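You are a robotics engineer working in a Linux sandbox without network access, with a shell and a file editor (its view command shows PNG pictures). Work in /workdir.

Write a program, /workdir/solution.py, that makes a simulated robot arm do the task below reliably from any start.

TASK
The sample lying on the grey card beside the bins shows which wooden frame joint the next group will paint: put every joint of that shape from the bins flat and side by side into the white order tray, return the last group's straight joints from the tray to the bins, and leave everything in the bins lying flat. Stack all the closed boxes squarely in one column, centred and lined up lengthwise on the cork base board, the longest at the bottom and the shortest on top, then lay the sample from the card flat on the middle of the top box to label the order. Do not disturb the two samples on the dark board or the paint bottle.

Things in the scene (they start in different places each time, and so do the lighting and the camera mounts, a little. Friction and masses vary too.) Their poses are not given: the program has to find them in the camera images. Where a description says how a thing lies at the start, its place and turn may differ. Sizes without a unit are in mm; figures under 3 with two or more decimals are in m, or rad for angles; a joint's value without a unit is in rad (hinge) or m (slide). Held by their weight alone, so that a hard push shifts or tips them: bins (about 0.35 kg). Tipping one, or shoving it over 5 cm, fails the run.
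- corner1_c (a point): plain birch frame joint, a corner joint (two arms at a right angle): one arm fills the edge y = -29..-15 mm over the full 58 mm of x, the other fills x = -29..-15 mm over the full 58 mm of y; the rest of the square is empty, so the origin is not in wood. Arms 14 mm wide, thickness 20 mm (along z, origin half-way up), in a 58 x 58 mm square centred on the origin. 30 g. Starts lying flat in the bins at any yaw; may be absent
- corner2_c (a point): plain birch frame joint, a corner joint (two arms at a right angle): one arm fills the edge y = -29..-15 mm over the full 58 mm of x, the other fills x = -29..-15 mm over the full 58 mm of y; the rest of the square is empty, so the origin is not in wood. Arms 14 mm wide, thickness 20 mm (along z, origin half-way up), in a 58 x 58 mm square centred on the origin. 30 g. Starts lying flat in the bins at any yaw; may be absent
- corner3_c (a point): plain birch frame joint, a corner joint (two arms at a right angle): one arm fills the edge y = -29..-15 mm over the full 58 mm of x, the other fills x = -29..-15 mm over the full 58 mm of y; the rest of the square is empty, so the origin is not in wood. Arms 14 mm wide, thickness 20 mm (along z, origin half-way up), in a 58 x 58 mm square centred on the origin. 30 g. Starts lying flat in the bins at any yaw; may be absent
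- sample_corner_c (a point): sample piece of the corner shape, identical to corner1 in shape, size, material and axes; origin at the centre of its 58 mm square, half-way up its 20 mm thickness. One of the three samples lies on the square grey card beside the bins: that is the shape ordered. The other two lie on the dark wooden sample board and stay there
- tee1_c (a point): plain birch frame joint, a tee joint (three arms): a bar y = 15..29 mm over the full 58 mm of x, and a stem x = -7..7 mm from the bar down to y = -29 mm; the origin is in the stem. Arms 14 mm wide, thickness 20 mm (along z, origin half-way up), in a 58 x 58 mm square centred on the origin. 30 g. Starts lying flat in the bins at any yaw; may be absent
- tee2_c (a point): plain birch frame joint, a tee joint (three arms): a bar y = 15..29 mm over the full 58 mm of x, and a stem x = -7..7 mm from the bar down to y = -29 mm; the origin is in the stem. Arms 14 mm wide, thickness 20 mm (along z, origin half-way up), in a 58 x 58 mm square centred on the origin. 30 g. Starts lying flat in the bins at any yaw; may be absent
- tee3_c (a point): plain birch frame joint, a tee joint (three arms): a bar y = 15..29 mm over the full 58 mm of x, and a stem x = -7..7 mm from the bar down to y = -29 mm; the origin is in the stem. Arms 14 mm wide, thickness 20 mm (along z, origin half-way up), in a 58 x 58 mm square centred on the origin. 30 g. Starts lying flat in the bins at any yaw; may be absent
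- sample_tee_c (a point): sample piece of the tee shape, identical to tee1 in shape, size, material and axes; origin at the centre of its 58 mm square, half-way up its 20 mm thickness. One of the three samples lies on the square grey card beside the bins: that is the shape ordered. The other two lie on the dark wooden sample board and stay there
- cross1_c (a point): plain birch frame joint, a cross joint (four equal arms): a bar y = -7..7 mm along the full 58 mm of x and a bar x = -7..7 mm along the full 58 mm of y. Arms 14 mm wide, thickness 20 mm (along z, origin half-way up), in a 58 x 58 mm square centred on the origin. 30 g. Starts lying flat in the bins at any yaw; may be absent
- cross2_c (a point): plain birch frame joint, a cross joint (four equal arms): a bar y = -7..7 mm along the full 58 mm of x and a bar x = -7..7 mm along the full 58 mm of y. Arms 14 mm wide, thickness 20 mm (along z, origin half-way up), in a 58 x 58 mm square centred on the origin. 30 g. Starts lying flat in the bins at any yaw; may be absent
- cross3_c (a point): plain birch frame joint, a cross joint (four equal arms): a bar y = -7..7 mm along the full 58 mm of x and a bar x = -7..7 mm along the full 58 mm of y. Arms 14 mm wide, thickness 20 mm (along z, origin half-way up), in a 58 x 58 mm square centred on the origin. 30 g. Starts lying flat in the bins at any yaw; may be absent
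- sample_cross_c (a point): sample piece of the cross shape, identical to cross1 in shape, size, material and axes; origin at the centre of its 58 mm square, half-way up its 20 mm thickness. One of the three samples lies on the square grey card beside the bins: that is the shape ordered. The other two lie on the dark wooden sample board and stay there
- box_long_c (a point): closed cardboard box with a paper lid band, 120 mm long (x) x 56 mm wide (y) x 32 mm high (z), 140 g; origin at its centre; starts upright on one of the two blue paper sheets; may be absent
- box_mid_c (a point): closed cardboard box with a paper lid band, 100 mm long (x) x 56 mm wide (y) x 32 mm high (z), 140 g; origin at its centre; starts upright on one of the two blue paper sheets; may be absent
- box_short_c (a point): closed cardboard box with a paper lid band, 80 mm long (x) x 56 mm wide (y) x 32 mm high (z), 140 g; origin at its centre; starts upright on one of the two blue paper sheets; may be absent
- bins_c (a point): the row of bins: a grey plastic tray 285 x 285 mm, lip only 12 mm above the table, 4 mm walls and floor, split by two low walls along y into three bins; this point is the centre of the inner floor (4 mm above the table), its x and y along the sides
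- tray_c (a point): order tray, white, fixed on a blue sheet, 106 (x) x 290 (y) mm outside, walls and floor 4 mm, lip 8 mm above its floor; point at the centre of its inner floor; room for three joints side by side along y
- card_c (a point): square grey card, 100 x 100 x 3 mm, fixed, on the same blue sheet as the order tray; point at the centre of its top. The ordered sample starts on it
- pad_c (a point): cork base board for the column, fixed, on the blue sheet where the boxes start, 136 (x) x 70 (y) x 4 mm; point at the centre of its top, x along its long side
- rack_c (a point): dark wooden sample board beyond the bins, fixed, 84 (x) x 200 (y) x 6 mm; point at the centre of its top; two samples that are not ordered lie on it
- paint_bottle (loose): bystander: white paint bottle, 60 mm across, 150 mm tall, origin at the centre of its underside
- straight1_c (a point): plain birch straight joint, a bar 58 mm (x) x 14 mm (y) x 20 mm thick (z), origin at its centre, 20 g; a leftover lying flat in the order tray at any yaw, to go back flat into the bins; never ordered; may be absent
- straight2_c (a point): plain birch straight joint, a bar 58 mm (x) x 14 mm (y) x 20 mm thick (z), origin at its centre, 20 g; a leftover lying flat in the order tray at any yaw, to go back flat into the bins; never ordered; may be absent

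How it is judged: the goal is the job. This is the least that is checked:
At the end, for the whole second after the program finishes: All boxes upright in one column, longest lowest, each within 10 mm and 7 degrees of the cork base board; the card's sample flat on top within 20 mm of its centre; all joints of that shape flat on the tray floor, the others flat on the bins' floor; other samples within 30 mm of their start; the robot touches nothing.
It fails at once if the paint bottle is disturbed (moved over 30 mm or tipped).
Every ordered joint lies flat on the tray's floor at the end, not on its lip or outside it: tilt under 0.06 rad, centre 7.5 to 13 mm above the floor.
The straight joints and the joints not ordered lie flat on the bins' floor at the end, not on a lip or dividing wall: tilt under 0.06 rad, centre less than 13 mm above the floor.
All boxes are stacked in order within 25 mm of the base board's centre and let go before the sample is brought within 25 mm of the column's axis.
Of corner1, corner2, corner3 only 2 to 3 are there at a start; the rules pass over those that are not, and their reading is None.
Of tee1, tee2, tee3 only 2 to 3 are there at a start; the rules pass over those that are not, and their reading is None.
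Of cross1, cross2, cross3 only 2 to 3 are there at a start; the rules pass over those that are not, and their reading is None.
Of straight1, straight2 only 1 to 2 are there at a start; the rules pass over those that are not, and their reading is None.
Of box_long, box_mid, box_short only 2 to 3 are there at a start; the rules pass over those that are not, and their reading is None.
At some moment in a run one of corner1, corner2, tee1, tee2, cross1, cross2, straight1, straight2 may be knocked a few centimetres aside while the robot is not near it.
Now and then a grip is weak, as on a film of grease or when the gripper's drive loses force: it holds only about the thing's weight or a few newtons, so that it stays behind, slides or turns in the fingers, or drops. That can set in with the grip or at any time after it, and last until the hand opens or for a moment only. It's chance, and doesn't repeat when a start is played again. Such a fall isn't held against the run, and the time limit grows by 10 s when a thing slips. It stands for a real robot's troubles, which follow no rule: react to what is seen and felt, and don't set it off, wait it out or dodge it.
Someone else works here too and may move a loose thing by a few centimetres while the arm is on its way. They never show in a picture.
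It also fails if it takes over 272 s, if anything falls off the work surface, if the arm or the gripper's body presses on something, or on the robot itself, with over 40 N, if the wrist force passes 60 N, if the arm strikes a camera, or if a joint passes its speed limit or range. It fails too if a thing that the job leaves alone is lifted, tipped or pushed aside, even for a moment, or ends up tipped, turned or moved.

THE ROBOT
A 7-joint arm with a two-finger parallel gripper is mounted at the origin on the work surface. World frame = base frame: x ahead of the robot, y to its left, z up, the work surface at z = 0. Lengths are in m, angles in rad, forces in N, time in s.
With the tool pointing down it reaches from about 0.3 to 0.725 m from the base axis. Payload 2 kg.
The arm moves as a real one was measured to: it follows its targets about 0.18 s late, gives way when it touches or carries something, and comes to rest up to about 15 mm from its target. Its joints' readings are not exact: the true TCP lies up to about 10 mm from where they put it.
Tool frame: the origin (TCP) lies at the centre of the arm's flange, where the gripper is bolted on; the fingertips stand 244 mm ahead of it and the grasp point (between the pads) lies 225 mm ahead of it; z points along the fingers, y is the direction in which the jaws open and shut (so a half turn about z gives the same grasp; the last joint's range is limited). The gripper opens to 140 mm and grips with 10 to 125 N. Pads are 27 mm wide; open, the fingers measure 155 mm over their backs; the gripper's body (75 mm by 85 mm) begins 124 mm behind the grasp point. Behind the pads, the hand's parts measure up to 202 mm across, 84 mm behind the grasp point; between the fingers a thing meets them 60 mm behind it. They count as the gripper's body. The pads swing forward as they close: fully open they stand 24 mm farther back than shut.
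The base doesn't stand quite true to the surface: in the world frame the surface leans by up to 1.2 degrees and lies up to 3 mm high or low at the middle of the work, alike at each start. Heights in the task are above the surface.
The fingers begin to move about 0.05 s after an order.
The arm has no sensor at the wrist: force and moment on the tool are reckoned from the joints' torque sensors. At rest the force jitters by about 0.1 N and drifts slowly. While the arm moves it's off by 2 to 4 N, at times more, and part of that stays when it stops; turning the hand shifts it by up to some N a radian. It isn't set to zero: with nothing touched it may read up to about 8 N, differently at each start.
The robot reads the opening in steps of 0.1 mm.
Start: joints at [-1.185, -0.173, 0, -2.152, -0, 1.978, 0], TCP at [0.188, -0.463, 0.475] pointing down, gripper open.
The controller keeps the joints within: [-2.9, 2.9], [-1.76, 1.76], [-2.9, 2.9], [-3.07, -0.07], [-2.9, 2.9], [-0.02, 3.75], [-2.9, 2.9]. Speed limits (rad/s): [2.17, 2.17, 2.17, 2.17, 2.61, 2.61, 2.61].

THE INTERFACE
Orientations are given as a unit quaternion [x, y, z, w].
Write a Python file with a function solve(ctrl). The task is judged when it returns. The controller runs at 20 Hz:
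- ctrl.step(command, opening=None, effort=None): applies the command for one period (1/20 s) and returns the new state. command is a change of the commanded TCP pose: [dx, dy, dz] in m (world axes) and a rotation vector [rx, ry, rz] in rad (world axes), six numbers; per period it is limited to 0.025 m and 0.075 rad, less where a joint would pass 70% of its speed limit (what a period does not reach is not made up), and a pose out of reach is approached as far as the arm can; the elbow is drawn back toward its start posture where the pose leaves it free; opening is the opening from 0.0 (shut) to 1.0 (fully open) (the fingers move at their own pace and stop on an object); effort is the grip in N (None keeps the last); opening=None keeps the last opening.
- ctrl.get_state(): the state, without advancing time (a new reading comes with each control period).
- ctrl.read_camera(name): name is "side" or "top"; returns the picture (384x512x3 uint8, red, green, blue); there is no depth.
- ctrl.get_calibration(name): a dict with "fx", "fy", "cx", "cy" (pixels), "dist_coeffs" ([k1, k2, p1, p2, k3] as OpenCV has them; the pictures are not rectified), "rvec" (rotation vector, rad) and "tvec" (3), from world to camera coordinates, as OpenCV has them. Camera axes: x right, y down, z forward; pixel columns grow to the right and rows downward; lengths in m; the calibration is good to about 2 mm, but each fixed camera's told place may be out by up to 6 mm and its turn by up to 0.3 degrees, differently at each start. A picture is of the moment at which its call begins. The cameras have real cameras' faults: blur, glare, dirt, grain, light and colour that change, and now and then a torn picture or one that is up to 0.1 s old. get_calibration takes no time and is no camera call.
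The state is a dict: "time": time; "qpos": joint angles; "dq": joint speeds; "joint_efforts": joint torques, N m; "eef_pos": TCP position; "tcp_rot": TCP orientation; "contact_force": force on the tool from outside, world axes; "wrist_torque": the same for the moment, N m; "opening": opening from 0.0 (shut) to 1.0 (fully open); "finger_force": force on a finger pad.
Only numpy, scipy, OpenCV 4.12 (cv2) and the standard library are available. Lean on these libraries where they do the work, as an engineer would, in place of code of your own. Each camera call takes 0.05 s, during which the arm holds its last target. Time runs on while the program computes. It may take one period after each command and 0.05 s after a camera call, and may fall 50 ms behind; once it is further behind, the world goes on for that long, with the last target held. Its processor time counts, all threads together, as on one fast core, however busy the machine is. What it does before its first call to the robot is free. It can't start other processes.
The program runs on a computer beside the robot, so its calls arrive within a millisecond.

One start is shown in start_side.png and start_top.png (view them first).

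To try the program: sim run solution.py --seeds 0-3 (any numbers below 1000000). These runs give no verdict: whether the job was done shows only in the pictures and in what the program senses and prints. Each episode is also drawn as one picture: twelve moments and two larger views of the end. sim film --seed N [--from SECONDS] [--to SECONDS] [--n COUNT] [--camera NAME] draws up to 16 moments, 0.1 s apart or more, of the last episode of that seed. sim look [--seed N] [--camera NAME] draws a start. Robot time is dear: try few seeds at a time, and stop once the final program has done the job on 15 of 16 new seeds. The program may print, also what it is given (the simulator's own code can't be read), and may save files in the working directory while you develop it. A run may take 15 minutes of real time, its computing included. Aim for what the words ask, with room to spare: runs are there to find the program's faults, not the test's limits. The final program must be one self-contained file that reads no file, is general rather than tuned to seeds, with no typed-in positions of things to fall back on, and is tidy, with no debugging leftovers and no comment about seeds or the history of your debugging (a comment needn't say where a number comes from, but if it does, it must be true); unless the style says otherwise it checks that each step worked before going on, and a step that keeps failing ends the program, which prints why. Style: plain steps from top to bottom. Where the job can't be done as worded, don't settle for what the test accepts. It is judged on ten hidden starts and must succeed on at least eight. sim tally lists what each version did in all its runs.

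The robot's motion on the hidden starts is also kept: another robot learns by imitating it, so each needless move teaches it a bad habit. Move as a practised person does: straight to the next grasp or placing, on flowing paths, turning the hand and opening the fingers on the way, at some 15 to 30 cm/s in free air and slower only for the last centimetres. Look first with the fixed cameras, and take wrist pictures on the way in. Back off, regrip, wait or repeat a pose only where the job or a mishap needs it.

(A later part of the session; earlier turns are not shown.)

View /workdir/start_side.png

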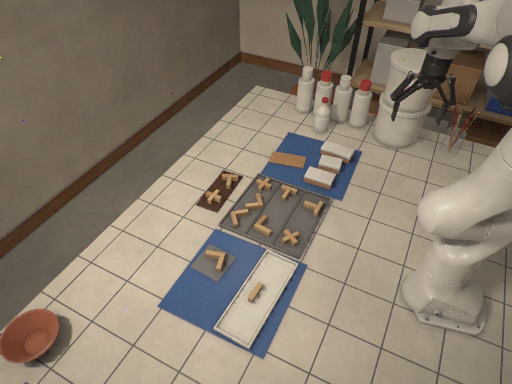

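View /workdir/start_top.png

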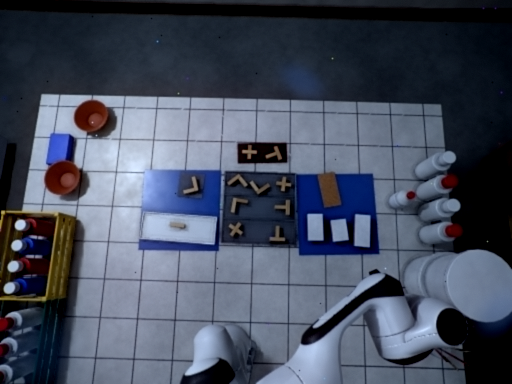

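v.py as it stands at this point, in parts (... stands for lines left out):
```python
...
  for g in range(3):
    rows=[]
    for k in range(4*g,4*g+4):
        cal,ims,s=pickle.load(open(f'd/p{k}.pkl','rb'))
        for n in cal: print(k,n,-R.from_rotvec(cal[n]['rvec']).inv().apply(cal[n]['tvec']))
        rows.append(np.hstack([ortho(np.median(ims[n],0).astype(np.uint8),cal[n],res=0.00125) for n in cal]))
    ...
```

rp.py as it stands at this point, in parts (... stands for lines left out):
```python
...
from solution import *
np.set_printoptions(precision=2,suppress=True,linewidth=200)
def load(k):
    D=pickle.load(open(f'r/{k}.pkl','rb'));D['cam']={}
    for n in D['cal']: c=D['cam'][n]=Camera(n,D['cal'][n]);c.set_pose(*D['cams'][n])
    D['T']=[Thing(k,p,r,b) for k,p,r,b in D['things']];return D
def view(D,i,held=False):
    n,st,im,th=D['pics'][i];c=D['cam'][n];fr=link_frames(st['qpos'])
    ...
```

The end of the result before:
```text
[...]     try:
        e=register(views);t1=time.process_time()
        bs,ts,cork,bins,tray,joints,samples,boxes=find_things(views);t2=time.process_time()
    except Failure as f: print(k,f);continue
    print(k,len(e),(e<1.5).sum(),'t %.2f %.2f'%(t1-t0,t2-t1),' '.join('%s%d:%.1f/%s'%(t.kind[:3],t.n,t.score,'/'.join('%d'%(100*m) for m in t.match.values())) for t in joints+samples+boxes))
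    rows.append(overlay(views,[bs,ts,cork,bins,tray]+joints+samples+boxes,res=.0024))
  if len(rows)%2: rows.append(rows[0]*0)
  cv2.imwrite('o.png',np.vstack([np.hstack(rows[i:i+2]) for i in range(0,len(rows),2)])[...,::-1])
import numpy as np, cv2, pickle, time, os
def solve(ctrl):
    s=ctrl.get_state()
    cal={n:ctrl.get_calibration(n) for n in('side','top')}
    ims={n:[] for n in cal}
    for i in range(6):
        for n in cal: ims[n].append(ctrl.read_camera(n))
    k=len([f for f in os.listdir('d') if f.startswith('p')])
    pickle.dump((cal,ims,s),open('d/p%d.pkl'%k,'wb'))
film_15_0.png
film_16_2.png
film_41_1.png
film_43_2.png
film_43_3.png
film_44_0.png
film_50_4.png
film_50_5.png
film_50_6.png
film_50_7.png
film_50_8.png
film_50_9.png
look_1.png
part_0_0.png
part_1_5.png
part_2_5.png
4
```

```bash
cd /workdir && export OPENBLAS_NUM_THREADS=1 && cp solution.py sol_v5.py && cat > e2.py <<'EOF'
from ed import *
f='solution.py'
rep(f,"""        self.blur = 0.6 if name == "side" else 1.0
""","""        self.blur = 0.6 if name == "side" else 1.0
""")
rep(f,"""            self.wood, self.carton = self.warmth, self.warmth
""","""            self.wood = self.carton = cv2.GaussianBlur(2.3 * (red - blue) / (red + blue + 2), (0, 0), 0.6)
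""")
rep(f,"""    return soften(canvas, size, camera.blur)
""","""    return soften(canvas, size, camera.blur if thing.kind in LANES else FEATURE_BLUR)
""")
rep(f,"GOOD_MATCH, MOST_TRIES, TIME_LIMIT = 0.66, 5, 262.0","FEATURE_BLUR, GOOD_MATCH, MOST_TRIES, TIME_LIMIT = 0.88, 0.66, 5, 262.0")
EOF
python3 e2.py
cat > sv.py <<'EOF'
"""Survey on the recorded probes."""
import pickle,sys,time,importlib,numpy as np
from multiprocessing import Pool
np.set_printoptions(precision=2,suppress=True,linewidth=200)
class C:
    def __init__(s,k,o): s.cal,s.ims,s.st=pickle.load(open(f'd/p{k}.pkl','rb'));s.i={'side':o,'top':o}
    def get_state(s): return s.st
    def get_calibration(s,n): return s.cal[n]
    def read_camera(s,n): s.i[n]+=1;return s.ims[n][(s.i[n]-1)%6]
def run(a):
    mod,k,o=a;S=importlib.import_module(mod);c=C(k,o);t=time.process_time()
    try: sc=S.Scene(c,S.Arm(c))
    except S.Failure as f: return str(f)
    return [(t.kind,t.pos,t.yaw,dict(t.usual)) for t in sc.loose+[sc.cork,sc.bins,sc.tray]],sc.bottles,time.process_time()-t
if __name__=='__main__':
    import solution as S
    with Pool(4) as p:
        A=p.map(run,[('sol_v5',k,0) for k in range(36)]);B=p.map(run,[('solution',k,0) for k in range(36)]);B2=p.map(run,[('solution',k,3) for k in range(36)])
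    for name,X,Y in(('old-new',A,B),('new-new2',B,B2)):
        d={}
        for k,(a,b) in enumerate(zip(X,Y)):
            if isinstance(a,str) or isinstance(b,str): print(k,a if isinstance(a,str) else b);continue
            if len(a[0])!=len(b[0]): print(k,'count',len(a[0]),len(b[0]))
            for t in a[0]:
                u=min(b[0],key=lambda u:np.linalg.norm(u[1]-t[1])+(u[0]!=t[0]))
                if u[0]!=t[0]: print(k,'kind',t[0],u[0])
                d.setdefault(t[0],[]).append([np.linalg.norm(u[1]-t[1])*1e3,abs(np.degrees(S.wrap(u[2]-t[2],2*np.pi/S.SYMMETRY.get(t[0],2)))),u[3]['side'],u[3]['top']])
        print(name,'time',np.max([b[2] for b in Y if not isinstance(b,str)]))
        for k,v in d.items(): v=np.array(v);print('  %-10s'%k,len(v),'mean',v.mean(0),'max',v[:,:2].max(0),'min',v[:,2:].min(0))
EOF
python3 sv.py
```

```text
old-new time 1.0545869239999988
  tee        99 mean [0.49 0.34 0.96 0.89] max [1.22 2.32] min [0.86 0.68]
  corner     96 mean [0.46 0.38 0.95 0.89] max [1.45 1.18] min [0.68 0.67]
  cross      111 mean [0.47 0.41 0.96 0.89] max [1.38 1.82] min [0.85 0.78]
  straight   50 mean [0.46 0.36 0.96 0.87] max [1.57 2.06] min [0.92 0.39]
  long box   31 mean [0.35 0.14 0.91 0.97] max [0.74 0.52] min [0.67 0.9 ]
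  mid box    30 mean [0.36 0.2  0.94 0.96] max [1.14 1.27] min [0.8  0.67]
  short box  29 mean [0.34 0.2  0.93 0.96] max [1.11 1.43] min [0.77 0.72]
  cork       36 mean [0.2  0.09 0.9  0.9 ] max [0.97 0.36] min [0.9 0.9]
  bins       36 mean [0.12 0.03 0.9  0.9 ] max [1.26 0.16] min [0.9 0.9]
  tray       36 mean [0.13 0.04 0.9  0.9 ] max [0.33 0.17] min [0.9 0.9]
new-new2 time 1.1505468869999973
  tee        99 mean [0.54 0.33 0.96 0.89] max [1.7  1.78] min [0.86 0.68]
  corner     96 mean [0.56 0.35 0.95 0.89] max [2.28 1.39] min [0.69 0.65]
  cross      111 mean [0.57 0.43 0.96 0.89] max [1.58 1.88] min [0.85 0.75]
  straight   50 mean [0.81 0.37 0.96 0.86] max [3.43 1.41] min [0.91 0.44]
  long box   31 mean [0.57 0.19 0.92 0.97] max [1.73 0.5 ] min [0.72 0.9 ]
  mid box    30 mean [0.56 0.2  0.93 0.96] max [1.53 0.8 ] min [0.8  0.67]
  short box  29 mean [0.51 0.31 0.93 0.97] max [1.43 0.93] min [0.77 0.75]
  cork       36 mean [0.57 0.16 0.9  0.9 ] max [1.63 1.47] min [0.9 0.9]
  bins       36 mean [0.65 0.07 0.9  0.9 ] max [2.51 0.31] min [0.9 0.9]
  tray       36 mean [0.6  0.05 0.9  0.9 ] max [2.14 0.26] min [0.9 0.9]
```

```bash
cd /workdir && export OPENBLAS_NUM_THREADS=1 && cat > a8.py <<'EOF'
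from rp import *
from multiprocessing import Pool
def run(k):
    D=load(k);fixed=[t for t in D['T'] if t.kind in('flat','cork')];cork=fixed[-1];out=[];rng=np.random.default_rng(0)
    init=[p[3] for p in D['pics'] if p[3]][0]
    for i,(n,st,im,th) in enumerate(D['pics']):
        if not th: continue
        v=view(D,i);T=[Thing(*a[:3]) for a in th]
        for j,t in enumerate(T):
            on=t.kind in BOXES and np.linalg.norm((t.pos-cork.pos)[:2])<.02
            if on: T[j]=t.at(np.r_[cork.pos[:2],t.pos[2]],cork.rot)
        for j,t in enumerate(T):
            on=t.kind in BOXES and np.linalg.norm((t.pos-cork.pos)[:2])<.02
            nxt=[p[3][j] for p in D['pics'][i:i+6] if p[3]]
            still=np.allclose(t.pos,init[j][1]) and all(np.allclose(a[1],t.pos) for a in nxt)
            if th[j][3] or not(on or still and (t.kind in BOXES or rng.random()<.5)): continue
            o=fixed+[a for l,a in enumerate(T) if l!=j and not th[l][3]];p=Patch(v,t,o)
            cov=any(a.kind in JOINTS+BOXES and a.pos[2]>t.pos[2]+.01 and np.linalg.norm((a.pos-t.pos)[:2])<.03 for a in o)
            if p.seen>.4:
                m0=p.match(t);f,m=refine([v],t,o,2)
                if m: out.append([2*on+cov if on else t.kind in BOXES,n=='side',p.seen,displacement(f,t)*1e3,m0,m[n],(1-m0)/(1-m[n]),int(k[1:]),st['time']])
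    return out
if __name__=='__main__':
    with Pool(4) as p: o=np.array(sum(p.map(run,sys.argv[1:]),[]),float)
    for c,name in enumerate(('joint','box','stacked','covered')):
      for side in(1,0):
        for lo,hi in((.4,.55),(.55,.75),(.75,.9),(.9,2)):
          a=o[(o[:,0]==c)&(o[:,1]==side)&(o[:,2]>lo)&(o[:,2]<=hi)]
          if len(a): print('%-8s'%name,'side' if side else 'top ',lo,'%4d'%len(a),'err',np.percentile(a[:,3],[50,90,100]).round(1),'m0',np.percentile(a[:,4],[0,10,50]).round(2),'m1',np.percentile(a[:,5],[0,10,50]).round(2),'ratio',np.percentile(a[:,6],[50,90,100]).round(2),a[a[:,3].argmax(),7:])
EOF
python3 a8.py s2 s3 s4 s6 s7 s8 s9
```

```text
joint    side 0.4    5 err [1.8 2.8 3.3] m0 [0.83 0.87 0.94] m1 [0.84 0.88 0.95] ratio [1.27 1.58 1.78] [ 4.  13.2]
joint    side 0.55   20 err [0.9 2.3 3.2] m0 [0.8  0.88 0.96] m1 [0.83 0.88 0.97] ratio [1.16 1.44 1.54] [ 7.   46.07]
joint    side 0.75   19 err [0.6 2.3 2.5] m0 [0.82 0.83 0.96] m1 [0.83 0.86 0.97] ratio [1.1  1.29 1.45] [ 2.   22.49]
joint    side 0.9  414 err [0.6 1.5 4.1] m0 [0.71 0.83 0.97] m1 [0.73 0.85 0.97] ratio [1.1  1.29 1.61] [4.   8.51]
joint    top  0.4    1 err [3.2 3.2 3.2] m0 [0.77 0.77 0.77] m1 [0.8 0.8 0.8] ratio [1.14 1.14 1.14] [ 3.   55.51]
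joint    top  0.55    3 err [0.1 0.1 0.1] m0 [0.9  0.9  0.91] m1 [0.9  0.9  0.91] ratio [1.   1.01 1.01] [ 8.   40.22]
joint    top  0.75    1 err [0.4 0.4 0.4] m0 [0.92 0.92 0.92] m1 [0.92 0.92 0.92] ratio [1.01 1.01 1.01] [ 2.   13.64]
joint    top  0.9   80 err [0.6 1.4 2. ] m0 [0.67 0.85 0.92] m1 [0.67 0.85 0.92] ratio [1.04 1.09 1.26] [ 3.  49.6]
box      side 0.4    4 err [2.5 3.8 3.9] m0 [0.84 0.84 0.85] m1 [0.87 0.87 0.88] ratio [1.17 1.28 1.28] [ 7.   33.17]
box      side 0.55   41 err [1.3 1.9 2.4] m0 [0.65 0.69 0.72] m1 [0.67 0.7  0.74] ratio [1.06 1.25 1.55] [ 7.   28.37]
box      side 0.75   30 err [1.1 2.2 2.4] m0 [0.85 0.88 0.92] m1 [0.86 0.9  0.94] ratio [1.23 1.56 1.7 ] [ 7.   26.32]
box      side 0.9  161 err [0.9 2.9 3.4] m0 [0.7  0.76 0.9 ] m1 [0.72 0.78 0.91] ratio [1.18 2.05 7.77] [ 4.   15.41]
box      top  0.4    1 err [1.1 1.1 1.1] m0 [0.99 0.99 0.99] m1 [0.99 0.99 0.99] ratio [2.08 2.08 2.08] [ 6.   20.62]
box      top  0.55    6 err [1.2 1.3 1.4] m0 [0.97 0.97 0.98] m1 [0.98 0.98 0.98] ratio [1.34 1.34 1.35] [ 4.   13.15]
box      top  0.9   19 err [0.9 1.3 1.6] m0 [0.83 0.96 0.98] m1 [0.83 0.96 0.99] ratio [1.26 1.4  1.75] [ 6.   20.12]
stacked  side 0.4    6 err [1.1 3.7 4. ] m0 [0.79 0.79 0.84] m1 [0.8  0.82 0.89] ratio [1.13 1.65 1.99] [ 8.   26.87]
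stacked  side 0.55    9 err [1.7 5.3 5.5] m0 [0.75 0.77 0.9 ] m1 [0.87 0.89 0.94] ratio [1.46 2.44 2.69] [ 7.   43.72]
stacked  side 0.75    9 err [2.5 3.4 3.8] m0 [0.74 0.86 0.91] m1 [0.81 0.91 0.94] ratio [1.37 1.57 1.74] [ 9.   32.58]
stacked  side 0.9   44 err [1.4 3.4 5.1] m0 [0.71 0.74 0.9 ] m1 [0.72 0.78 0.91] ratio [1.22 1.99 2.4 ] [ 3.  34.9]
stacked  top  0.9    4 err [1.6 3.  3.6] m0 [0.59 0.6  0.64] m1 [0.61 0.62 0.68] ratio [1.12 1.14 1.14] [ 6.  37.8]
covered  side 0.4   23 err [2.8 4.8 6. ] m0 [0.59 0.75 0.77] m1 [0.76 0.81 0.83] ratio [1.36 1.52 2.62] [ 7.   52.82]
covered  side 0.55   15 err [2.5 3.  5.5] m0 [0.62 0.82 0.83] m1 [0.85 0.89 0.89] ratio [1.56 2.09 2.56] [ 7.   52.52]
covered  top  0.4    9 err [7.  7.3 7.4] m0 [0.1 0.1 0.1] m1 [0.44 0.44 0.45] ratio [1.64 1.65 1.66] [ 3.   52.38]
```

```bash
cd /workdir && export OPENBLAS_NUM_THREADS=1 && cat > e3.py <<'EOF'
from ed import *
f='solution.py'
# ---- arm reflexes
rep(f,"""        self.order, self.guard, self.bumped = (None, None), None, False
        self.lead = np.r_[self.pos, hand_angles(self.rot)]
        self.halt()
""","""        self.order, self.load, self.lost_at = (None, None), None, None
        self.lead = np.r_[self.pos, hand_angles(self.rot)]
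        self.halt()
        self.follow([(self.lead, RISE_SPEED)])
""")
swap(f,'follow','''
    def follow(self, route, guarded=False, gap=None):
        """Set off.  If guarded, contact on the last leg stops the hand; the fingers go to `gap` once they are up."""
        self.route, self.guarded, self.guard, self.bumped = deque(route), guarded, None, False
        self.next_gap, self.way_up = gap, route[0][0][:3]
''')
swap(f,'watch_for_contact','')
rep(f,"""        self.error = np.r_[due[:3] - self.pos, Rotation""","""        error = np.r_[due[:3] - self.pos, Rotation""")
rep(f,"PERIOD * self.error,","PERIOD * error,")
rep(f,"self.GAIN * self.error","self.GAIN * error")
rep(f,"""        self.forces.append(self.state["contact_force"][2])
        if self.guard is not None and min(self.forces[-1], self.forces[-2]) > self.guard:
            self.halt()
            self.guard, self.bumped = None, True
""","""        self.react()

    def react(self):
        \"\"\"What must not wait for the pictures: setting the fingers, and stopping on contact or on a lost load.\"\"\"
        below = self.way_up - self.pos
        if self.next_gap is not None and (below[2] < HEADROOM - 10 * MM or np.linalg.norm(below[:2]) > 0.05):
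            self.grip(self.next_gap)
            self.next_gap = None
        self.forces.append(self.state["contact_force"][2])
        if self.guarded and self.guard is None and len(self.route) <= 1:
            self.guard = np.median(self.forces) + CONTACT_FORCE
        elif self.guard is not None and min(self.forces[-1], self.forces[-2]) > self.guard:
            self.halt()
            self.guarded, self.guard, self.bumped = False, None, True
        if self.load is not None and self.gap + SQUEEZE < self.load - 4 * MM:
            self.route.clear()
            self.guarded, self.load, self.lost_at = False, None, self.pos
""")
# ---- tracking
swap(f,'look','''
    def look(self, wanted=(), names=None):
        """Take pictures on the move and bring the loose things up to date.  True if one of them changed."""
        before = [(thing.at(thing.pos, thing.rot), thing.lost) for thing in self.loose]
        things = sorted(self.others(None), key=lambda t: t not in wanted)
        if names is None:
            doubtful = [t for t in things if (t in wanted or not t.checked) and t.bottom < BOX_HEIGHT]
            names = ["side"] + ["top"] * any(self.in_sight("side", t) < 0.6 < self.in_sight("top", t) for t in doubtful)
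        # Whatever seems to have changed is looked at again, for it may still slide or the picture be torn.
        for _ in range(3):
            views = [self.moving_view(name) for name in names]
            things = [thing for thing in things if self.track(thing, views, thing in wanted)]
            self.arm.tick()
            if not things:
                break
        return any(displacement(t, old) > 2.5 * MM or t.lost != lost for t, (old, lost) in zip(self.loose, before))
''')
rep(f,'''    def others(self, thing):
''','''    def moving_view(self, name):
        """One picture, which also tells the arm where its fingertips are if it shows them."""
        arm = self.arm
        arm.read(self.ctrl.get_state())
        hidden = self.hidden(name)
        view = View(self.cameras[name], self.ctrl.read_camera(name), hidden)
        if name == "side" and self.held is None:
            shift = find_fingertips(view, self.backdrop, arm.frames[6], arm.gap)
            if shift is not None:
                arm.learn(arm.pos, arm.offset[:2] + shift)
        arm.tick()
        return view

    def others(self, thing):
''')
swap(f,'track','''
    def track(self, thing, views, closely):
        """Check one thing against new pictures.  True if it was not where it was thought to be."""
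        others = self.fixed + self.others(thing)
        # From above, a box cannot be told from the one it lies on.
        stacked = thing in self.boxes and (thing.bottom > BOX_HEIGHT or lying_on(self, thing))
        patches = {view: Patch(view, thing, others) for view in views if view.camera.name == "side" or not stacked}
        views = [view for view, patch in patches.items() if patch.seen > 0.55]
        if not views:
            return False
        there = {view.camera.name: patches[view].match(thing) for view in views}
        if thing.shortfall(there) < 0.08 and thing.checked and not closely:
            thing.misses = 0
            return False
        fit, match = refine(views, thing, others, 2)
        self.arm.tick()
        if thing.shortfall(match) > 0.1 and not lying_on(self, thing):
            fit, match = max([(fit, match)] + self.fits_near(thing, views, 0.075), key=lambda f: quality(f[1]))
        play = 6 * MM if stacked else 3.5 * MM
        elsewhere = displacement(fit, thing) > play and 1 - quality(there) > 1.5 * (1 - quality(match))
        if quality(match) > GOOD_MATCH and (self.rests_flat(thing, fit) if elsewhere else quality(there) > POOR_MATCH):
            if elsewhere or not (thing.checked or thing in self.boxes or displacement(fit, thing) > 2 * play):
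                self.put(thing, fit.pos, fit.rot)
            thing.seen(match)
            return elsewhere
        if elsewhere or quality(there) < POOR_MATCH:
            thing.misses += 1
            return not thing.lost
        return False
''')
rep(f,'''    def corners(self):
''','''    def seen(self, match):
        self.usual.update({name: max(value, 0.75) for name, value in match.items()})
        self.checked, self.misses = True, 0

    def shortfall(self, match):
        """How much worse than usual a match is, in the camera where it is nearest to that."""
        return min((self.usual[name] - value for name, value in match.items()), default=1.0)

    @property
    def lost(self):
        return self.misses > 1

    def corners(self):
''')
rep(f,"            thing.usual.update(match)\n","            thing.seen(match)\n")
swap(f,'find_again','''
    def find_again(self, thing):
        """Search still pictures for a lost thing, however it now lies.  False if they do not settle it."""
        views = self.still_views()
        for other in self.others(thing):
            self.track(other, views, False)
        others = self.fixed + self.others(thing)
        fits = [refine(views, thing, others)] + self.fits_near(thing, views, 0.16)
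        if thing.kind == "straight":
            fits += [refine(views, rolled(fit), others) for fit, _ in fits]
        fit, match = max(fits, key=lambda f: quality(f[1]))
        if thing.shortfall(match) > 0.07 or not self.rests_flat(thing, fit):
            if len(match) < 2:
                return False
            leaning, leaning_match = max((refine(views, f, others, 4, free=True) for f, _ in fits), key=lambda f: quality(f[1]))
            if abs(leaning.tilt - fit.tilt) > 0.08 or abs(leaning.pos[2] - fit.pos[2]) > 4 * MM:
                fit, match = max((fit, match), (leaning, leaning_match), key=lambda f: quality(f[1]))
        if quality(match) < GOOD_MATCH:
            return False
        self.put(thing, fit.pos, fit.rot)
        thing.seen(match)
        return True
''')
swap(f,'fits_near','''
    def fits_near(self, thing, views, reach):
        """The best upright fits of a thing within reach of where it was."""
        def allowed(pos):
            # The samples on the dark board look just like the joints that stay in the bins.
            stays = thing.kind in ORDERABLE and thing.kind != self.sample.kind
            return np.linalg.norm((pos - thing.pos)[:2]) < reach and (not stays or self.bins.distance(pos) < 0)

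        others, fits = self.others(thing), []
        under = [box for box in self.boxes if box.distance(thing.pos) < 0.02 and thing.bottom > box.top - 0.01]
        for floor in [5 * MM] + [box.top for box in under]:
            known = [t for t in others + [self.cork] if t.top > floor + MM]
            rough = proposals(views, (thing.kind,), Grid(thing.pos, reach + 0.05, 3 * MM), floor, known, allowed)
            self.arm.tick()
            for guess in rough[:2]:
                guess.pos = views[0].camera.onto_plane(guess.pos, self.floor_under(guess) + thing.blocks[0, 5])
                fits.append(refine(views, guess, self.fixed + others))
                self.arm.tick()
        return fits
''')
rep(f,'''def displacement(a, b):''','''def rolled(straight):
    """A straight joint on its side if it lay flat, its top towards the middle of the arm's reach; else flat."""
    rot = turn(straight.yaw)
    if straight.tilt < np.pi / 4:
        sense = np.sign((rot[:, 1] @ straight.pos) * (np.linalg.norm(straight.pos[:2]) - MID_REACH))
        rot = rot @ Rotation.from_rotvec([sense * np.pi / 2, 0, 0]).as_matrix()
    return straight.at(straight.pos + [0, 0, straight.bottom - straight.at(straight.pos, rot).bottom], rot)


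def displacement(a, b):''')
rep(f,"FEATURE_BLUR, GOOD_MATCH, MOST_TRIES, TIME_LIMIT = 0.88, 0.66, 5, 262.0","FEATURE_BLUR, GOOD_MATCH, POOR_MATCH = 0.88, 0.66, 0.45\nMOST_TRIES, TIME_LIMIT = 5, 262.0")
rep(f,"HEADROOM, LET_GO, MOST_TILT = 28 * MM, 6 * MM, np.pi / 4","HEADROOM, LET_GO, MOST_TILT, MID_REACH = 28 * MM, 6 * MM, np.pi / 4, 0.53")
rep(f,"axis=1) - 0.53) > 0.17)","axis=1) - MID_REACH) > 0.17)")
# ---- grasps
rep(f,'''    "tee": [(0, 0, 90, 58, 0), (0, -4, 0, 14, 1), (0, 17, 0, 58, 1), (25, 22, 90, 14, 4), (-25, 22, 90, 14, 4)],
    "cross": [(0, 0, 0, 58, 0), (0, 0, 90, 58, 0), (25, 0, 90, 14, 4), (-25, 0, 90, 14, 4), (0, 25, 0, 14, 4), (0, -25, 0, 14, 4)],
''','''    "tee": [(0, 0, 90, 58, 0), (0, -4, 0, 14, 1), (0, 17, 0, 58, 1)]
    + [grasp for s in (-1, 1) for grasp in ((6 * s, 0, 90, 58, 1.5), (25 * s, 22, 90, 14, 4))],
    "cross": [(0, 0, 0, 58, 0), (0, 0, 90, 58, 0)]
    + [grasp for s in (-1, 1) for grasp in ((0, 6 * s, 0, 58, 1.5), (6 * s, 0, 90, 58, 1.5),
                                            (25 * s, 0, 90, 14, 4), (0, 25 * s, 0, 14, 4))],
''')
swap(f,'choose_grasp','''
def choose_grasp(scene, thing, spots):
    """The grasp that leaves the fingers most room and needs least turning on the way there and on to a spot."""
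    family, half, grasps = "box" if thing in scene.boxes else "joint", thing.blocks[0, 5], []
    obstacles = {other: other.top for other in scene.others(thing) + [scene.bins, scene.tray]}
    spot = spots[spots[:, 4].argmin()]
    spot_yaws = np.unique(spots[spots[:, 4] < spot[4] + 0.5, 3])
    for (x, y, degrees, width, penalty), (depth, shallow) in itertools.product(GRASPS[thing.kind], DEPTHS[family]):
        axis, width = thing.rot @ turn(np.radians(degrees))[:, 0], width * MM
        heading = np.arctan2(axis[1], axis[0]) + np.pi / 2
        # The pads, closing, level the thing along the jaws' axis.
        levelled = Rotation.align_vectors(-turn(heading)[:, 1], axis)[0].as_matrix() @ thing.rot
        middle, normal = thing.pos + thing.rot @ [x * MM, y * MM, 0], levelled[:, 2]
        tilt = np.clip(np.arctan2(-normal @ turn(heading)[:, 0], normal[2]), -MOST_TILT, MOST_TILT)
        across, _, ahead = hand_rotation(heading, tilt).T
        pad = middle + ahead * (depth * MM - half)
        # Its corners must clear the floor both here and where the thing is laid flat.
        for up, floor in ((normal, normal @ middle - half), (np.eye(3)[2], scene.floor_under(thing))):
            pad += up * max(floor + 2.5 * MM + PAD_HALF * abs(up @ across) - up @ pad, 0)
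        tip = pad + ahead * pad_retreat(width)
        near = [other for other, top in obstacles.items() if top > pad[2] - PAD_HALF * abs(across[2]) - 1.5 * MM]
        for margin, narrow in MARGINS[family]:
            gap = min(width + 2 * margin * MM, STROKE)
            free = min(thing.distance(finger_marks(gap, gap) @ turn(heading).T + middle).min(),
                       clearance(finger_marks(width, gap) @ turn(heading).T + middle, near))
            cost = penalty + shallow + narrow + tightness(free, 8 * MM) + 40 * axis[2] ** 2
            for flip in (0, 1):
                yaw, twist = wrist_yaws(heading + flip * np.pi, tip)
                pose = np.r_[tip, yaw, tilt * (1 - 2 * flip)]
                rot = hand_rotation(*pose[3:])
                held_pos, held_rot = rot.T @ (middle - levelled @ [x * MM, y * MM, 0] - tip), rot.T @ levelled
                ends, end_twist = wrist_yaws(spot_yaws + hand_angles(held_rot.T)[0], spot[:3])
                turning = abs(yaw - scene.arm.lead[3]) + twist + (np.abs(ends - yaw) + end_twist).min()
                grasps.append(Grasp(cost + turning + bottle_cost(scene, pose, gap), pose, gap, width, held_pos, held_rot))
    return min(grasps, key=lambda grasp: grasp.cost)
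''')
rep(f,'''    lead = scene.arm.lead
    cost = spots[:, 4] + tightness(free, 7 * MM) + twist + np.abs(yaws - lead[3]) + 10 * np.linalg.norm(tips - lead[:3], axis=1)
    best = cost.argmin()
''','''    flanges = spread_out(poses, np.array([[-TIP * np.sin(tilt), 0, 0]]))[:, 0]
    stretch = 100 * np.maximum(np.abs(np.linalg.norm(flanges[:, :2], axis=1) - MID_REACH) - 0.17, 0)
    way = np.abs(yaws - scene.arm.lead[3]) + 10 * np.linalg.norm(tips - scene.arm.lead[:3], axis=1)
    best = np.argmin(spots[:, 4] + tightness(free, 7 * MM) + twist + stretch + way)
''')
rep(f,'''    if np.abs(goal - start)[:2].max() < 2.5 * MM and np.abs(goal - start)[3:].max() < 0.05 and start[2] > goal[2] + 5 * MM:
        return descent if start[2] > goal[2] + 0.022 else descent[1:]
''','''    if (np.abs(goal - start)[[0, 1, 3, 4]] < [2.5 * MM, 2.5 * MM, 0.05, 0.05]).all() and start[2] > goal[2] + 0.022:
        return descent
''')
swap(f,'travel','''
def travel(scene, wanted, upset):
    """Follow the route, looking on the way.  False as soon as a look shows a change for which `upset` holds."""
    arm = scene.arm
    last_looks = [1.0, 0.35] if scene.held is None else [1.5]
    next_look = arm.time_left - 0.6
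    while not arm.arrived:
        changed = False
        if last_looks and arm.time_left < last_looks[0]:
            last_looks.pop(0)
            changed = scene.look(wanted)
        elif last_looks and last_looks[0] + 0.6 < arm.time_left < next_look and scene.held is None:
            changed, next_look = scene.look(), arm.time_left - 1.2
        else:
            arm.tick()
        if changed and upset():
            return False
    return True
''')
swap(f,'pick','''
def pick(scene, thing, find_spots):
    """Go to a thing and grip it.  Returns the grasp, or None if the job has to be thought over."""
    arm = scene.arm
    aimed = {t: t.at(t.pos, t.rot) for t in scene.loose}
    stacked = [box for box in scene.boxes if sits_on_column(scene, box)]
    grasp = choose_grasp(scene, thing, find_spots(scene, thing))
    fingers = spread_out(grasp.pose[None], finger_marks(grasp.width, grasp.gap))[0]

    def upset():
        return any(t.lost or (t in stacked and not sits_on_column(scene, t))
                   or (displacement(t, aimed[t]) > 2.5 * MM and (t is thing or t.distance(fingers).min() < 4 * MM))
                   for t in scene.around(thing))

    arm.follow(route_to(scene, grasp.pose), guarded=True, gap=grasp.gap)
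    if not travel(scene, [thing], upset):
        thing.tries += 0.3
        return None
    thing.tries += 1
    if arm.bumped and arm.pos[2] - grasp.pose[2] > 4 * MM:
        print(f"the fingers met something on the way down to the {thing.kind}")
        thing.misses = 2
        return None
    arm.move_fingers(0, GRIP_FORCE)
    width = arm.gap + SQUEEZE
    if abs(width - grasp.width) < 2.5 * MM:
        missed_by = (arm.pos - grasp.pose[:3]) @ arm.rot
        return grasp._replace(held_pos=grasp.held_pos - missed_by * [1, 0, 1])
    print(f"the fingers closed to {width / MM:.0f} mm on the {thing.kind}, not {grasp.width / MM:.0f} mm")
    arm.move_fingers(grasp.gap)
    if thing.kind == "straight" and abs(width - 2 * thing.blocks[0, 5]) < 1.5 * MM:
        on_its_side = rolled(thing)
        scene.put(thing, on_its_side.pos, on_its_side.rot)
    else:
        thing.misses = 2
    return None
''')
swap(f,'place','''
def place(scene, thing, grasp, find_spots):
    """Carry the gripped thing to a spot, set it down and let go."""
    arm, start = scene.arm, scene.arm.pos
    scene.held, arm.load, arrived = thing, grasp.width, False

    def upset():
        return any(gap_between(t, goal) < 0.015 and t.top > goal.bottom + 5 * MM for t in scene.others(thing))

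    while arm.load and not arrived:
        pose, goal = choose_spot(scene, thing, grasp, find_spots(scene, thing))
        arm.follow(route_to(scene, pose, pose[2] - goal.bottom), guarded=True)
        arrived = travel(scene, [], upset)
    for _ in range(2):
        arm.tick()
    scene.held, thing.checked = None, False
    thing.usual = {name: min(value, 0.9) for name, value in thing.usual.items()}
    if arm.load:
        arm.load = None
        arm.move_fingers(grasp.width + 2 * LET_GO)
        scene.put(thing, goal.pos, goal.rot)
        rise(arm, goal.top + HEADROOM)
        arm.tick()
    else:
        print(f"the {thing.kind} slipped out of the fingers")
        if np.linalg.norm((arm.lost_at - start)[:2]) > 0.01:
            below = thing.at(arm.lost_at + arm.rot @ grasp.held_pos, goal.rot)
            scene.put(thing, np.r_[below.pos[:2], scene.floor_under(below) + thing.blocks[0, 5]], goal.rot)
        thing.misses = 2
''')
rep(f,"if t.misses > 1]","if t.lost]")
rep(f,"if thing.misses > 1 or not thing.checked","if thing.lost or not thing.checked")
EOF
python3 e3.py && python3 -c "import solution" && grep -n "misses > 1" solution.py
cat > dev.py <<'EOF'
"""Development wrapper: runs solution.py and records what it sensed and believed."""
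import os,pickle,time,traceback,json,numpy as np,cv2
S={'__name__':'sol'}
exec(compile(open('solution.py').read(),'solution.py','exec'),S)
INJ=json.load(open('inject.json')) if os.path.exists('inject.json') else {}
class Rec:
    def __init__(s,c): s.c=c;s.log=[];s.pics=[];s.ev=[];s.open=0
    def get_state(s): return s.c.get_state()
    def get_calibration(s,n): return s.c.get_calibration(n)
    def read_camera(s,n):
        st=s.c.get_state();im=s.c.read_camera(n);sc=G.get('scene')
        s.pics.append((n,st,im,[(t.kind,t.pos,t.rot,t is sc.held) for t in sc.loose] if sc and hasattr(sc,'loose') else None));return im
    def step(s,cmd,o=None,e=None):
        a=G['arm'];d=G.get('drop')
        if d and a.load and np.linalg.norm((a.pos-d[0])[:2])>d[1]*np.linalg.norm((G['goal'][:3]-d[0])[:2]): G['drop']=None;s.open=4;s.w=a.gap+.008;say('  INJECT drop at',mm(a.pos))
        if s.open: s.open-=1;o=s.w/.14
        st=s.c.step(cmd,o,e);s.log.append((st,np.array(cmd),a.lead,None,a.trim,a.pos,a.offset,len(a.route),a.guard));return st
G={}
def hook(owner,name,after):
    f=owner[name] if isinstance(owner,dict) else getattr(owner,name)
    def g(*a,**k):
        pre=after(None,a,None);r=f(*a,**k);after(r,a,pre or True);return r
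    owner.__setitem__(name,g) if isinstance(owner,dict) else setattr(owner,name,g)
def say(*a): G['rec'].ev.append('%6.2f '%G['rec'].get_state()['time']+' '.join(str(x) for x in a))
S['print']=lambda *a:(say('PRINT',*a),print('%.1f'%G['rec'].get_state()['time'],*a))
mm=lambda v:np.round(np.array(v)*1e3,1)
us=lambda t:{k:round(float(v),2) for k,v in t.usual.items()}
def h_arm(r,a,pre): G['arm']=a[0]
def h_scene(r,a,pre): G['scene']=a[0]
def h_track(r,a,pre):
    t=a[1]
    if not pre: return (t.at(t.pos,t.rot),t.checked,t.misses)
    if r or not pre[1] and t.checked or t.misses>pre[2]: say('  track',t.kind,mm(t.pos),'d',mm(t.pos-pre[0].pos),'dyaw %.1f'%np.degrees(S['wrap'](t.yaw-pre[0].yaw)),'miss',t.misses,'first' if not pre[1] else '',[v.camera.name for v in a[2]],us(t))
def h_pick(r,a,pre):
    if not pre: say('pick',a[1].kind,mm(a[1].pos),'tilt %.2f'%a[1].tilt)
    elif r: say('  got w',mm(G['arm'].gap),'gap',mm(r.gap),'cost %.1f'%r.cost,'err',mm(G['arm'].pos-r.pose[:3]),'yaw %.2f %.2f'%tuple(r.pose[3:]),'off',mm(G['arm'].offset[:2]),len(G['arm'].sightings),'bump' if G['arm'].bumped else '')
def h_fing(r,a,pre):
    if not pre and a[1]>0 and 'goal' in G: say('  open at',mm(a[0].pos),'err',mm(a[0].pos-G['goal'][:3]),'bump' if a[0].bumped else '')
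def h_rec(r,a,pre):
    say('recover' if not pre else '  recovered',a[1].kind,mm(a[1].pos),'tilt %.2f'%a[1].tilt,us(a[1]))
def h_again(r,a,pre):
    if pre: say('  find_again',r)
def h_spot(r,a,pre):
    if pre: G['goal']=r[0]
def h_place(r,a,pre):
    if not pre:
        G['drop']=None
        if a[1].tries<1.9 and G['rng'].random()<INJ.get('sample' if a[1] is a[0].sample else 'box' if 'box' in a[1].kind else 'joint',0): G['drop']=(G['arm'].pos,G['rng'].uniform(.03,.97))
hook(S['Arm'],'__init__',h_arm);hook(S['Scene'],'__init__',h_scene);hook(S['Scene'],'track',h_track);hook(S,'pick',h_pick);hook(S['Arm'],'move_fingers',h_fing);hook(S,'recover',h_rec)
hook(S['Scene'],'find_again',h_again);hook(S,'choose_spot',h_spot);hook(S,'place',h_place)
if INJ.get('extra'): exec(open(INJ['extra']).read())
def solve(ctrl):
    rec=G['rec']=Rec(ctrl);cal={n:ctrl.get_calibration(n) for n in('side','top')}
    key='%05d'%(int(abs(cal['side']['rvec'][0])*1e7)%100000);print('key',key);G['rng']=np.random.default_rng(int(key))
    os.makedirs('r',exist_ok=True)
    try: S['solve'](rec)
    except Exception: print(traceback.format_exc())
    finally: open(f'r/{key}.txt','w').write('\n'.join(rec.ev)+'\n')
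    sc=G['scene'];end={n:[ctrl.read_camera(n) for i in range(1)] for n in cal}
    things=[(t.kind,t.pos,t.rot,t.blocks) for t in getattr(sc,'loose',[])+getattr(sc,'fixed',[])+([sc.bins,sc.tray] if hasattr(sc,'bins') else [])]
    pickle.dump(dict(cal=cal,log=rec.log,end=end,state=ctrl.get_state(),things=things,sight=G['arm'].sightings,cams={n:(c.rot,c.shift) for n,c in sc.cameras.items()},pics=[(n,st,cv2.imencode('.png',im)[1],th) for n,st,im,th in rec.pics[:165]]),open(f'r/{key}.pkl','wb'))
EOF
python3 - <<'EOF'
from ed import *
rep('rp.py',"D['cam']={}\n","D['cam']={}\n    D['pics']=[(n,st,im if im.ndim==3 else cv2.imdecode(im,1),th) for n,st,im,th in D['pics']]\n")
EOF
df -h /workdir | tail -1; ./go.sh 5,10-11; cat r/s5.txt r/s10.txt r/s11.txt
```

```text
146:        return self.misses > 1
/dev/vda        252G  3.1G   79G   4% /
seed 5: ran (68.87 s, 1.92 s of it while the program computed)
  peaks : {'wrist_N': 16.59, 'joint_speed': 0.56}; upsets: ['straight1 knocked at 56.1 s']
    1.2 ordered: cross
    36.0 the short box slipped out of the fingers
    66.8 done: everything is in its place
seed 10: ran (54.93 s, 1.43 s of it while the program computed)
  peaks : {'wrist_N': 6.7, 'joint_speed': 0.5}; upsets: ['tee2 knocked at 17.7 s']
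    1.2 ordered: cross
    23.0 the cross slipped out of the fingers
    53.2 done: everything is in its place
seed 11: ran (48.23 s, 1.32 s of it while the program computed)
  peaks : {'wrist_N': 4.74, 'joint_speed': 0.72}
    1.1 ordered: cross
    17.0 the straight slipped out of the fingers
    28.1 the fingers closed to 2 mm on the cross, not 58 mm
    32.4 the fingers closed to 2 mm on the cross, not 58 mm
    36.8 the fingers closed to 2 mm on the cross, not 58 mm
    41.2 the fingers closed to 2 mm on the cross, not 58 mm
    45.5 the fingers closed to 2 mm on the cross, not 58 mm
    46.3 stopped: the cross is still not in its place after 5 tries
seed 5 drawn, picture: /workdir/pics/film_53_5.png
seed 10 drawn, picture: /workdir/pics/film_53_10.png
seed 11 drawn, picture: /workdir/pics/film_53_11.png
3 run
  1.17 PRINT ordered: cross
  1.17 pick cross [448.7 -87.3  14. ] tilt 0.00
  4.58   got w 56.4 gap 72.0 cost 3.4 err [ 1.4  0.1 -0.9] yaw -0.36 -0.00 off [-1.7 -0.9] 3 
  7.78   open at [433.8 406.3  26.5] err [ 3.8  1.7 19.2] bump
  8.08 pick straight [427.1 265.2  17. ] tilt 0.00
  8.83   track straight [424.9 268.3  17. ] d [-2.2  3.1  0. ] dyaw 0.7 miss 0  ['side'] {'side': 0.99, 'top': 0.75}
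  8.88   track cross [442.9 400.   17. ] d [ 8.2 -4.5  0. ] dyaw 2.5 miss 0 first ['side'] {'side': 0.92, 'top': 0.9}
  9.23   track cross [436.5 419.5  17. ] d [-6.3 19.6  0. ] dyaw -89.7 miss 0  ['side'] {'side': 0.79, 'top': 0.9}
  9.58   track cross [432.7 426.2  17. ] d [-3.8  6.7  0. ] dyaw -1.6 miss 0  ['side'] {'side': 0.75, 'top': 0.9}
  9.63 pick straight [424.9 268.3  17. ] tilt 0.00
 11.48   got w 12.3 gap 34.0 cost 1.3 err [ 0.3 -0.1  0.3] yaw -0.77 0.00 off [-1.3 -2.4] 8 
 13.88   open at [539.   95.9   8.8] err [ 0.3 -0.5  0.4] 
 14.18 pick cross [449.1  91.4  14. ] tilt 0.00
 15.53   track straight [544.8  97.6  14. ] d [6.4 1.2 0. ] dyaw 2.5 miss 0 first ['side'] {'side': 0.99, 'top': 0.75}
 16.28   got w 56.2 gap 78.0 cost 3.0 err [ 0.3 -0.7  0. ] yaw -0.17 -0.00 off [-1.2 -2. ] 10 
 18.68   open at [434.5 320.   24. ] err [2.9 0.5 9.8] bump
 18.98 pick cross [626.4 -88.   14. ] tilt 0.00
 19.88   track cross [438.2 322.8  17. ] d [7.  3.3 0. ] dyaw -1.9 miss 0 first ['side'] {'side': 0.75, 'top': 0.9}
 21.08   track cross [432.7 426.2  17. ] d [0. 0. 0.] dyaw 0.0 miss 1  ['side', 'top'] {'side': 0.75, 'top': 0.9}
 21.53   track cross [432.7 426.2  17. ] d [0. 0. 0.] dyaw 0.0 miss 2  ['side', 'top'] {'side': 0.75, 'top': 0.9}
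 22.38   got w 56.4 gap 72.0 cost 2.7 err [0.5 0.3 0.7] yaw -0.24 -0.00 off [-2.3 -1.1] 13 
 25.48   open at [428.2 235.5   8.6] err [-0.   0.9 -0.3] 
 25.78 pick mid box [ 387.1 -221.4   19. ] tilt 0.00
 27.83   track cross [428.5 237.2  17. ] d [0.7 2.5 0. ] dyaw 0.6 miss 0 first ['side'] {'side': 0.97, 'top': 0.9}
 29.48   got w 54.6 gap 84.0 cost 0.4 err [ 0.6 -0.5  0.3] yaw 0.05 -0.00 off [-2.  -0.9] 14 
 31.98   open at [ 559.5 -332.6   21.4] err [-0.3  0.3  6.6] bump
 32.28 pick short box [ 401.2 -314.8   19. ] tilt 0.00
 33.38   track mid box [ 559.2 -332.9   23. ] d [0. 0. 0.] dyaw 0.0 miss 0 first ['side'] {'side': 0.96, 'top': 0.9}
 34.83   got w 54.6 gap 84.0 cost 0.6 err [ 0.7 -0.5  0.8] yaw -0.07 0.00 off [-2.  -0.3] 15 
 35.98 PRINT the short box slipped out of the fingers
 35.98 recover short box [ 401.2 -314.8   19. ] tilt 0.00 {'side': 0.9, 'top': 0.9}
 37.08   track cross [432.7 426.2  17. ] d [0. 0. 0.] dyaw 0.0 miss 3  ['side', 'top'] {'side': 0.75, 'top': 0.9}
 37.24   find_again True
 37.24   recovered short box [ 401.2 -313.1   19. ] tilt 0.00 {'side': 0.99, 'top': 0.9}
 37.24 pick short box [ 401.2 -313.1   19. ] tilt 0.00
 39.24   got w 54.7 gap 84.0 cost 0.5 err [-0.8 -1.6 -0.4] yaw -0.04 0.00 off [-2.1 -0.6] 16 
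 41.39   open at [ 559.4 -331.6   46.2] err [0.9 1.4 0.2] 
 41.69 pick cross [595.6 343.   16. ] tilt 0.00
 42.64   track short box [ 559.2 -332.9   55. ] d [0. 0. 0.] dyaw 0.0 miss 0 first ['side'] {'side': 0.94, 'top': 0.9}
 46.24   got w 56.3 gap 78.0 cost 0.6 err [ 0.2 -0.4  0.6] yaw -0.05 -0.00 off [-1.9 -2.3] 17 
 50.44   open at [ 558.7 -334.2   73. ] err [-0.7 -1.3  0.3] 
 52.14   track cross [432.7 426.2  17. ] d [0. 0. 0.] dyaw 0.0 miss 4  ['side', 'top'] {'side': 0.75, 'top': 0.9}
 52.24   track cross [ 559.4 -327.7   81. ] d [0.2 5.2 0. ] dyaw -1.7 miss 0 first ['side', 'top'] {'side': 0.9, 'top': 0.9}
 52.54 recover cross [432.7 426.2  17. ] tilt 0.00 {'side': 0.75, 'top': 0.9}
 53.09   find_again True
 53.09   recovered cross [429.  428.1  25.5] tilt 0.53 {'side': 0.75, 'top': 0.75}
 53.09 pick cross [429.  428.1  25.5] tilt 0.53
 57.82   got w 58.3 gap 78.0 cost 6.2 err [ 0.5 -0.6 -2.8] yaw 1.55 -0.46 off [-1.3 -2.9] 19 
 59.42   open at [438.7 395.7  25.6] err [ 4.2 -3.5 20.2] bump
 61.47   track cross [446.7 394.6  17. ] d [12.1 -9.9  0. ] dyaw -4.9 miss 0 first ['side', 'top'] {'side': 0.87, 'top': 0.75}
 61.62   track straight [544.8  97.6  14. ] d [0. 0. 0.] dyaw 0.0 miss 1  ['side', 'top'] {'side': 0.99, 'top': 0.75}
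 62.37   track straight [544.8  97.6  14. ] d [0. 0. 0.] dyaw 0.0 miss 2  ['side', 'top'] {'side': 0.99, 'top': 0.75}
 62.42 recover straight [544.8  97.6  14. ] tilt 0.00 {'side': 0.99, 'top': 0.75}
 63.27   find_again False
 66.82   find_again True
 66.82   recovered straight [553.9  72.6  14. ] tilt 0.00 {'side': 0.98, 'top': 0.96}
 66.82 PRINT done: everything is in its place
  1.16 PRINT ordered: cross
  1.16 pick cross [416.5  73.   14. ] tilt 0.00
  5.01   got w 56.4 gap 72.0 cost 2.5 err [ 1.5  0.4 -1.2] yaw 0.39 -0.00 off [-0.5  0.9] 3 
  7.81   open at [414.4 380.3   6.8] err [-0.2  0.5 -0.2] 
  8.11 pick straight [416.2 286.9  17. ] tilt 0.00
  9.26   track cross [410.6 381.9  17. ] d [-2.4  2.1  0. ] dyaw -0.4 miss 0 first ['side'] {'side': 0.93, 'top': 0.89}
 10.91   got w 12.3 gap 34.0 cost 2.2 err [0.9 0.1 0.2] yaw 1.09 -0.00 off [-0.3  1.1] 3 
 13.61   open at [409.3  97.8   8.5] err [ 0.5 -1.   0.3] 
 13.91 pick cross [502.5  72.5  14. ] tilt 0.00
 15.31   track straight [409.2  99.3  14. ] d [0.8 0.5 0. ] dyaw -0.3 miss 0 first ['side'] {'side': 0.99, 'top': 0.89}
 16.26   got w 56.3 gap 72.0 cost 2.4 err [ 0.8 -0.   0.5] yaw 0.61 -0.00 off [-0.1  0.7] 4 
 18.81   open at [417.2 295.4   8.6] err [-0.4  0.6 -0. ] 
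 19.11 pick cross [592.   74.7  14. ] tilt 0.00
 20.46   track cross [414.8 296.6  17. ] d [-2.2  1.8  0. ] dyaw -1.0 miss 0 first ['side', 'top'] {'side': 0.94, 'top': 0.89}
 21.01   track tee [610.  158.6  14. ] d [17.4 -1.9  0. ] dyaw 7.1 miss 0  ['side'] {'side': 0.83, 'top': 0.89}
 21.96   got w 56.1 gap 78.0 cost 5.1 err [0.2 0.1 0.7] yaw -0.96 -0.00 off [-0.9  1.2] 6 
 23.01 PRINT the cross slipped out of the fingers
 23.01 recover cross [592.   74.7  14. ] tilt 0.00 {'side': 0.9, 'top': 0.88}
 24.01   find_again True
 24.01   recovered cross [590.5  73.3  14. ] tilt 0.00 {'side': 0.97, 'top': 0.88}
 24.01 pick cross [590.5  73.3  14. ] tilt 0.00
 25.86   got w 56.1 gap 78.0 cost 4.2 err [ 0.8 -0.6 -0.1] yaw -0.98 -0.00 off [-1.   0.9] 7 
 29.21   open at [409.9 464.8  14.1] err [-0.1  0.1  0. ] 
 29.51 pick mid box [ 378.6 -214.6   19. ] tilt 0.00
 31.61   track cross [409.7 465.7  17. ] d [0.6 1.  0. ] dyaw 1.4 miss 0 first ['side'] {'side': 0.99, 'top': 0.88}
 34.11   got w 54.7 gap 84.0 cost 3.4 err [ 0.4 -0.4 -0.2] yaw -1.39 0.00 off [-1.3  0.8] 10 
 37.26   open at [ 540.3 -281.7   14.6] err [0.5 0.7 0.4] 
 37.56 pick short box [ 359.4 -363.5   19. ] tilt 0.00
 38.61   track mid box [ 539.4 -282.5   23. ] d [0. 0. 0.] dyaw 0.0 miss 0 first ['side'] {'side': 0.94, 'top': 0.9}
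 40.26   got w 54.6 gap 84.0 cost 0.7 err [ 0.5 -1.1  0.9] yaw -0.04 -0.00 off [-1.   0.8] 11 
 42.56   open at [ 539.7 -282.3   47.3] err [-0.2  0.2  0. ] 
 42.86 pick cross [564.6 352.9  16. ] tilt 0.00
 43.61   track short box [ 539.4 -282.5   55. ] d [0. 0. 0.] dyaw 0.0 miss 0 first ['side'] {'side': 0.94, 'top': 0.9}
 47.21   got w 56.3 gap 78.0 cost 0.3 err [ 0.3 -0.1  1. ] yaw 0.21 -0.00 off [-1.   0.7] 11 
 51.26   open at [ 539.1 -283.7   73.5] err [-0.5 -1.3  0.4] 
 52.86   track cross [ 537.  -276.6   81. ] d [-2.4  5.9  0. ] dyaw -1.7 miss 0 first ['side', 'top'] {'side': 0.86, 'top': 0.86}
 53.16 PRINT done: everything is in its place
  1.09 PRINT ordered: cross
  1.09 pick cross [546.7  88.   14. ] tilt 0.00
  5.29   got w 56.1 gap 78.0 cost 4.1 err [ 0.8  0.6 -0.8] yaw -0.75 -0.00 off [ 0.9 -5. ] 2 
  7.89   open at [443.  313.3  13.3] err [ 0.2  0.6 -0.1] 
  8.19 pick straight [450.8 396.9  17. ] tilt 0.00
  9.34   track cross [444.4 315.5  17. ] d [1.7 2.8 0. ] dyaw -1.8 miss 0 first ['side'] {'side': 0.98, 'top': 0.81}
 10.34   got w 12.3 gap 34.0 cost 0.8 err [0.6 0.  0.3] yaw 0.42 -0.00 off [ 0.6 -3.9] 3 
 13.19   open at [454.   91.7   8.6] err [ 0.5 -0.2  0.3] 
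 13.49 pick straight [443.9 222.7  17. ] tilt 0.00
 15.19   track straight [454.5  96.1  14. ] d [1.5 4.2 0. ] dyaw 2.1 miss 0 first ['side', 'top'] {'side': 0.9, 'top': 0.83}
 15.84   got w 12.3 gap 34.0 cost 0.1 err [0.4 0.3 0.3] yaw 0.08 -0.00 off [ 0.9 -3.8] 4 
 16.99 PRINT the straight slipped out of the fingers
 16.99 recover straight [443.9 222.7  17. ] tilt 0.00 {'side': 0.9, 'top': 0.84}
 18.39   find_again True
 18.39   recovered straight [443.5 223.2  14. ] tilt 1.57 {'side': 0.99, 'top': 0.84}
 18.39 pick straight [443.5 223.2  14. ] tilt 1.57
 21.59   got w 55.8 gap 67.0 cost 9.2 err [ 3.5 -1.7  0.6] yaw 1.67 -0.79 off [ 0.8 -4.1] 5 
 24.79   open at [506.9  99.6  23. ] err [-35.8  16.4  10.9] 
 25.09 pick cross [635.6  88.3  14. ] tilt 0.00
 26.84   track straight [513.8 107.5  14. ] d [-32.5  24.2   0. ] dyaw -179.5 miss 0 first ['side'] {'side': 0.89, 'top': 0.77}
 28.09 PRINT the fingers closed to 2 mm on the cross, not 58 mm
 28.09   open at [561.7 100.4  14.8] err [18.9 17.3  2.8] 
 28.89 recover cross [635.6  88.3  14. ] tilt 0.00 {'side': 0.94, 'top': 0.75}
 30.24   find_again True
 30.24   recovered cross [636.8  87.4  14. ] tilt 0.00 {'side': 0.94, 'top': 0.75}
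 30.24 pick cross [636.8  87.4  14. ] tilt 0.00
 32.44 PRINT the fingers closed to 2 mm on the cross, not 58 mm
 32.44   open at [564.1  98.8  17.4] err [21.3 15.7  5.4] 
 33.24 recover cross [636.8  87.4  14. ] tilt 0.00 {'side': 0.98, 'top': 0.75}
 34.64   find_again True
 34.64   recovered cross [636.2  87.8  14. ] tilt 0.00 {'side': 0.97, 'top': 0.75}
 34.64 pick cross [636.2  87.8  14. ] tilt 0.00
 36.84 PRINT the fingers closed to 2 mm on the cross, not 58 mm
 36.84   open at [563.7  99.6  17.6] err [20.9 16.5  5.5] 
 37.64 recover cross [636.2  87.8  14. ] tilt 0.00 {'side': 0.95, 'top': 0.75}
 38.99   find_again True
 38.99   recovered cross [637.   87.2  14. ] tilt 0.00 {'side': 0.95, 'top': 0.75}
 38.99 pick cross [637.   87.2  14. ] tilt 0.00
 41.19 PRINT the fingers closed to 2 mm on the cross, not 58 mm
 41.19   open at [564.8  98.4  17.4] err [22.  15.2  5.4] 
 41.99 recover cross [637.   87.2  14. ] tilt 0.00 {'side': 0.97, 'top': 0.75}
 43.34   find_again True
 43.34   recovered cross [636.2  87.7  14. ] tilt 0.00 {'side': 0.97, 'top': 0.75}
 43.34 pick cross [636.2  87.7  14. ] tilt 0.00
 45.54 PRINT the fingers closed to 2 mm on the cross, not 58 mm
 45.54   open at [563.8  98.6  17.3] err [21.  15.5  5.3] 
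 46.34 PRINT stopped: the cross is still not in its place after 5 tries
```

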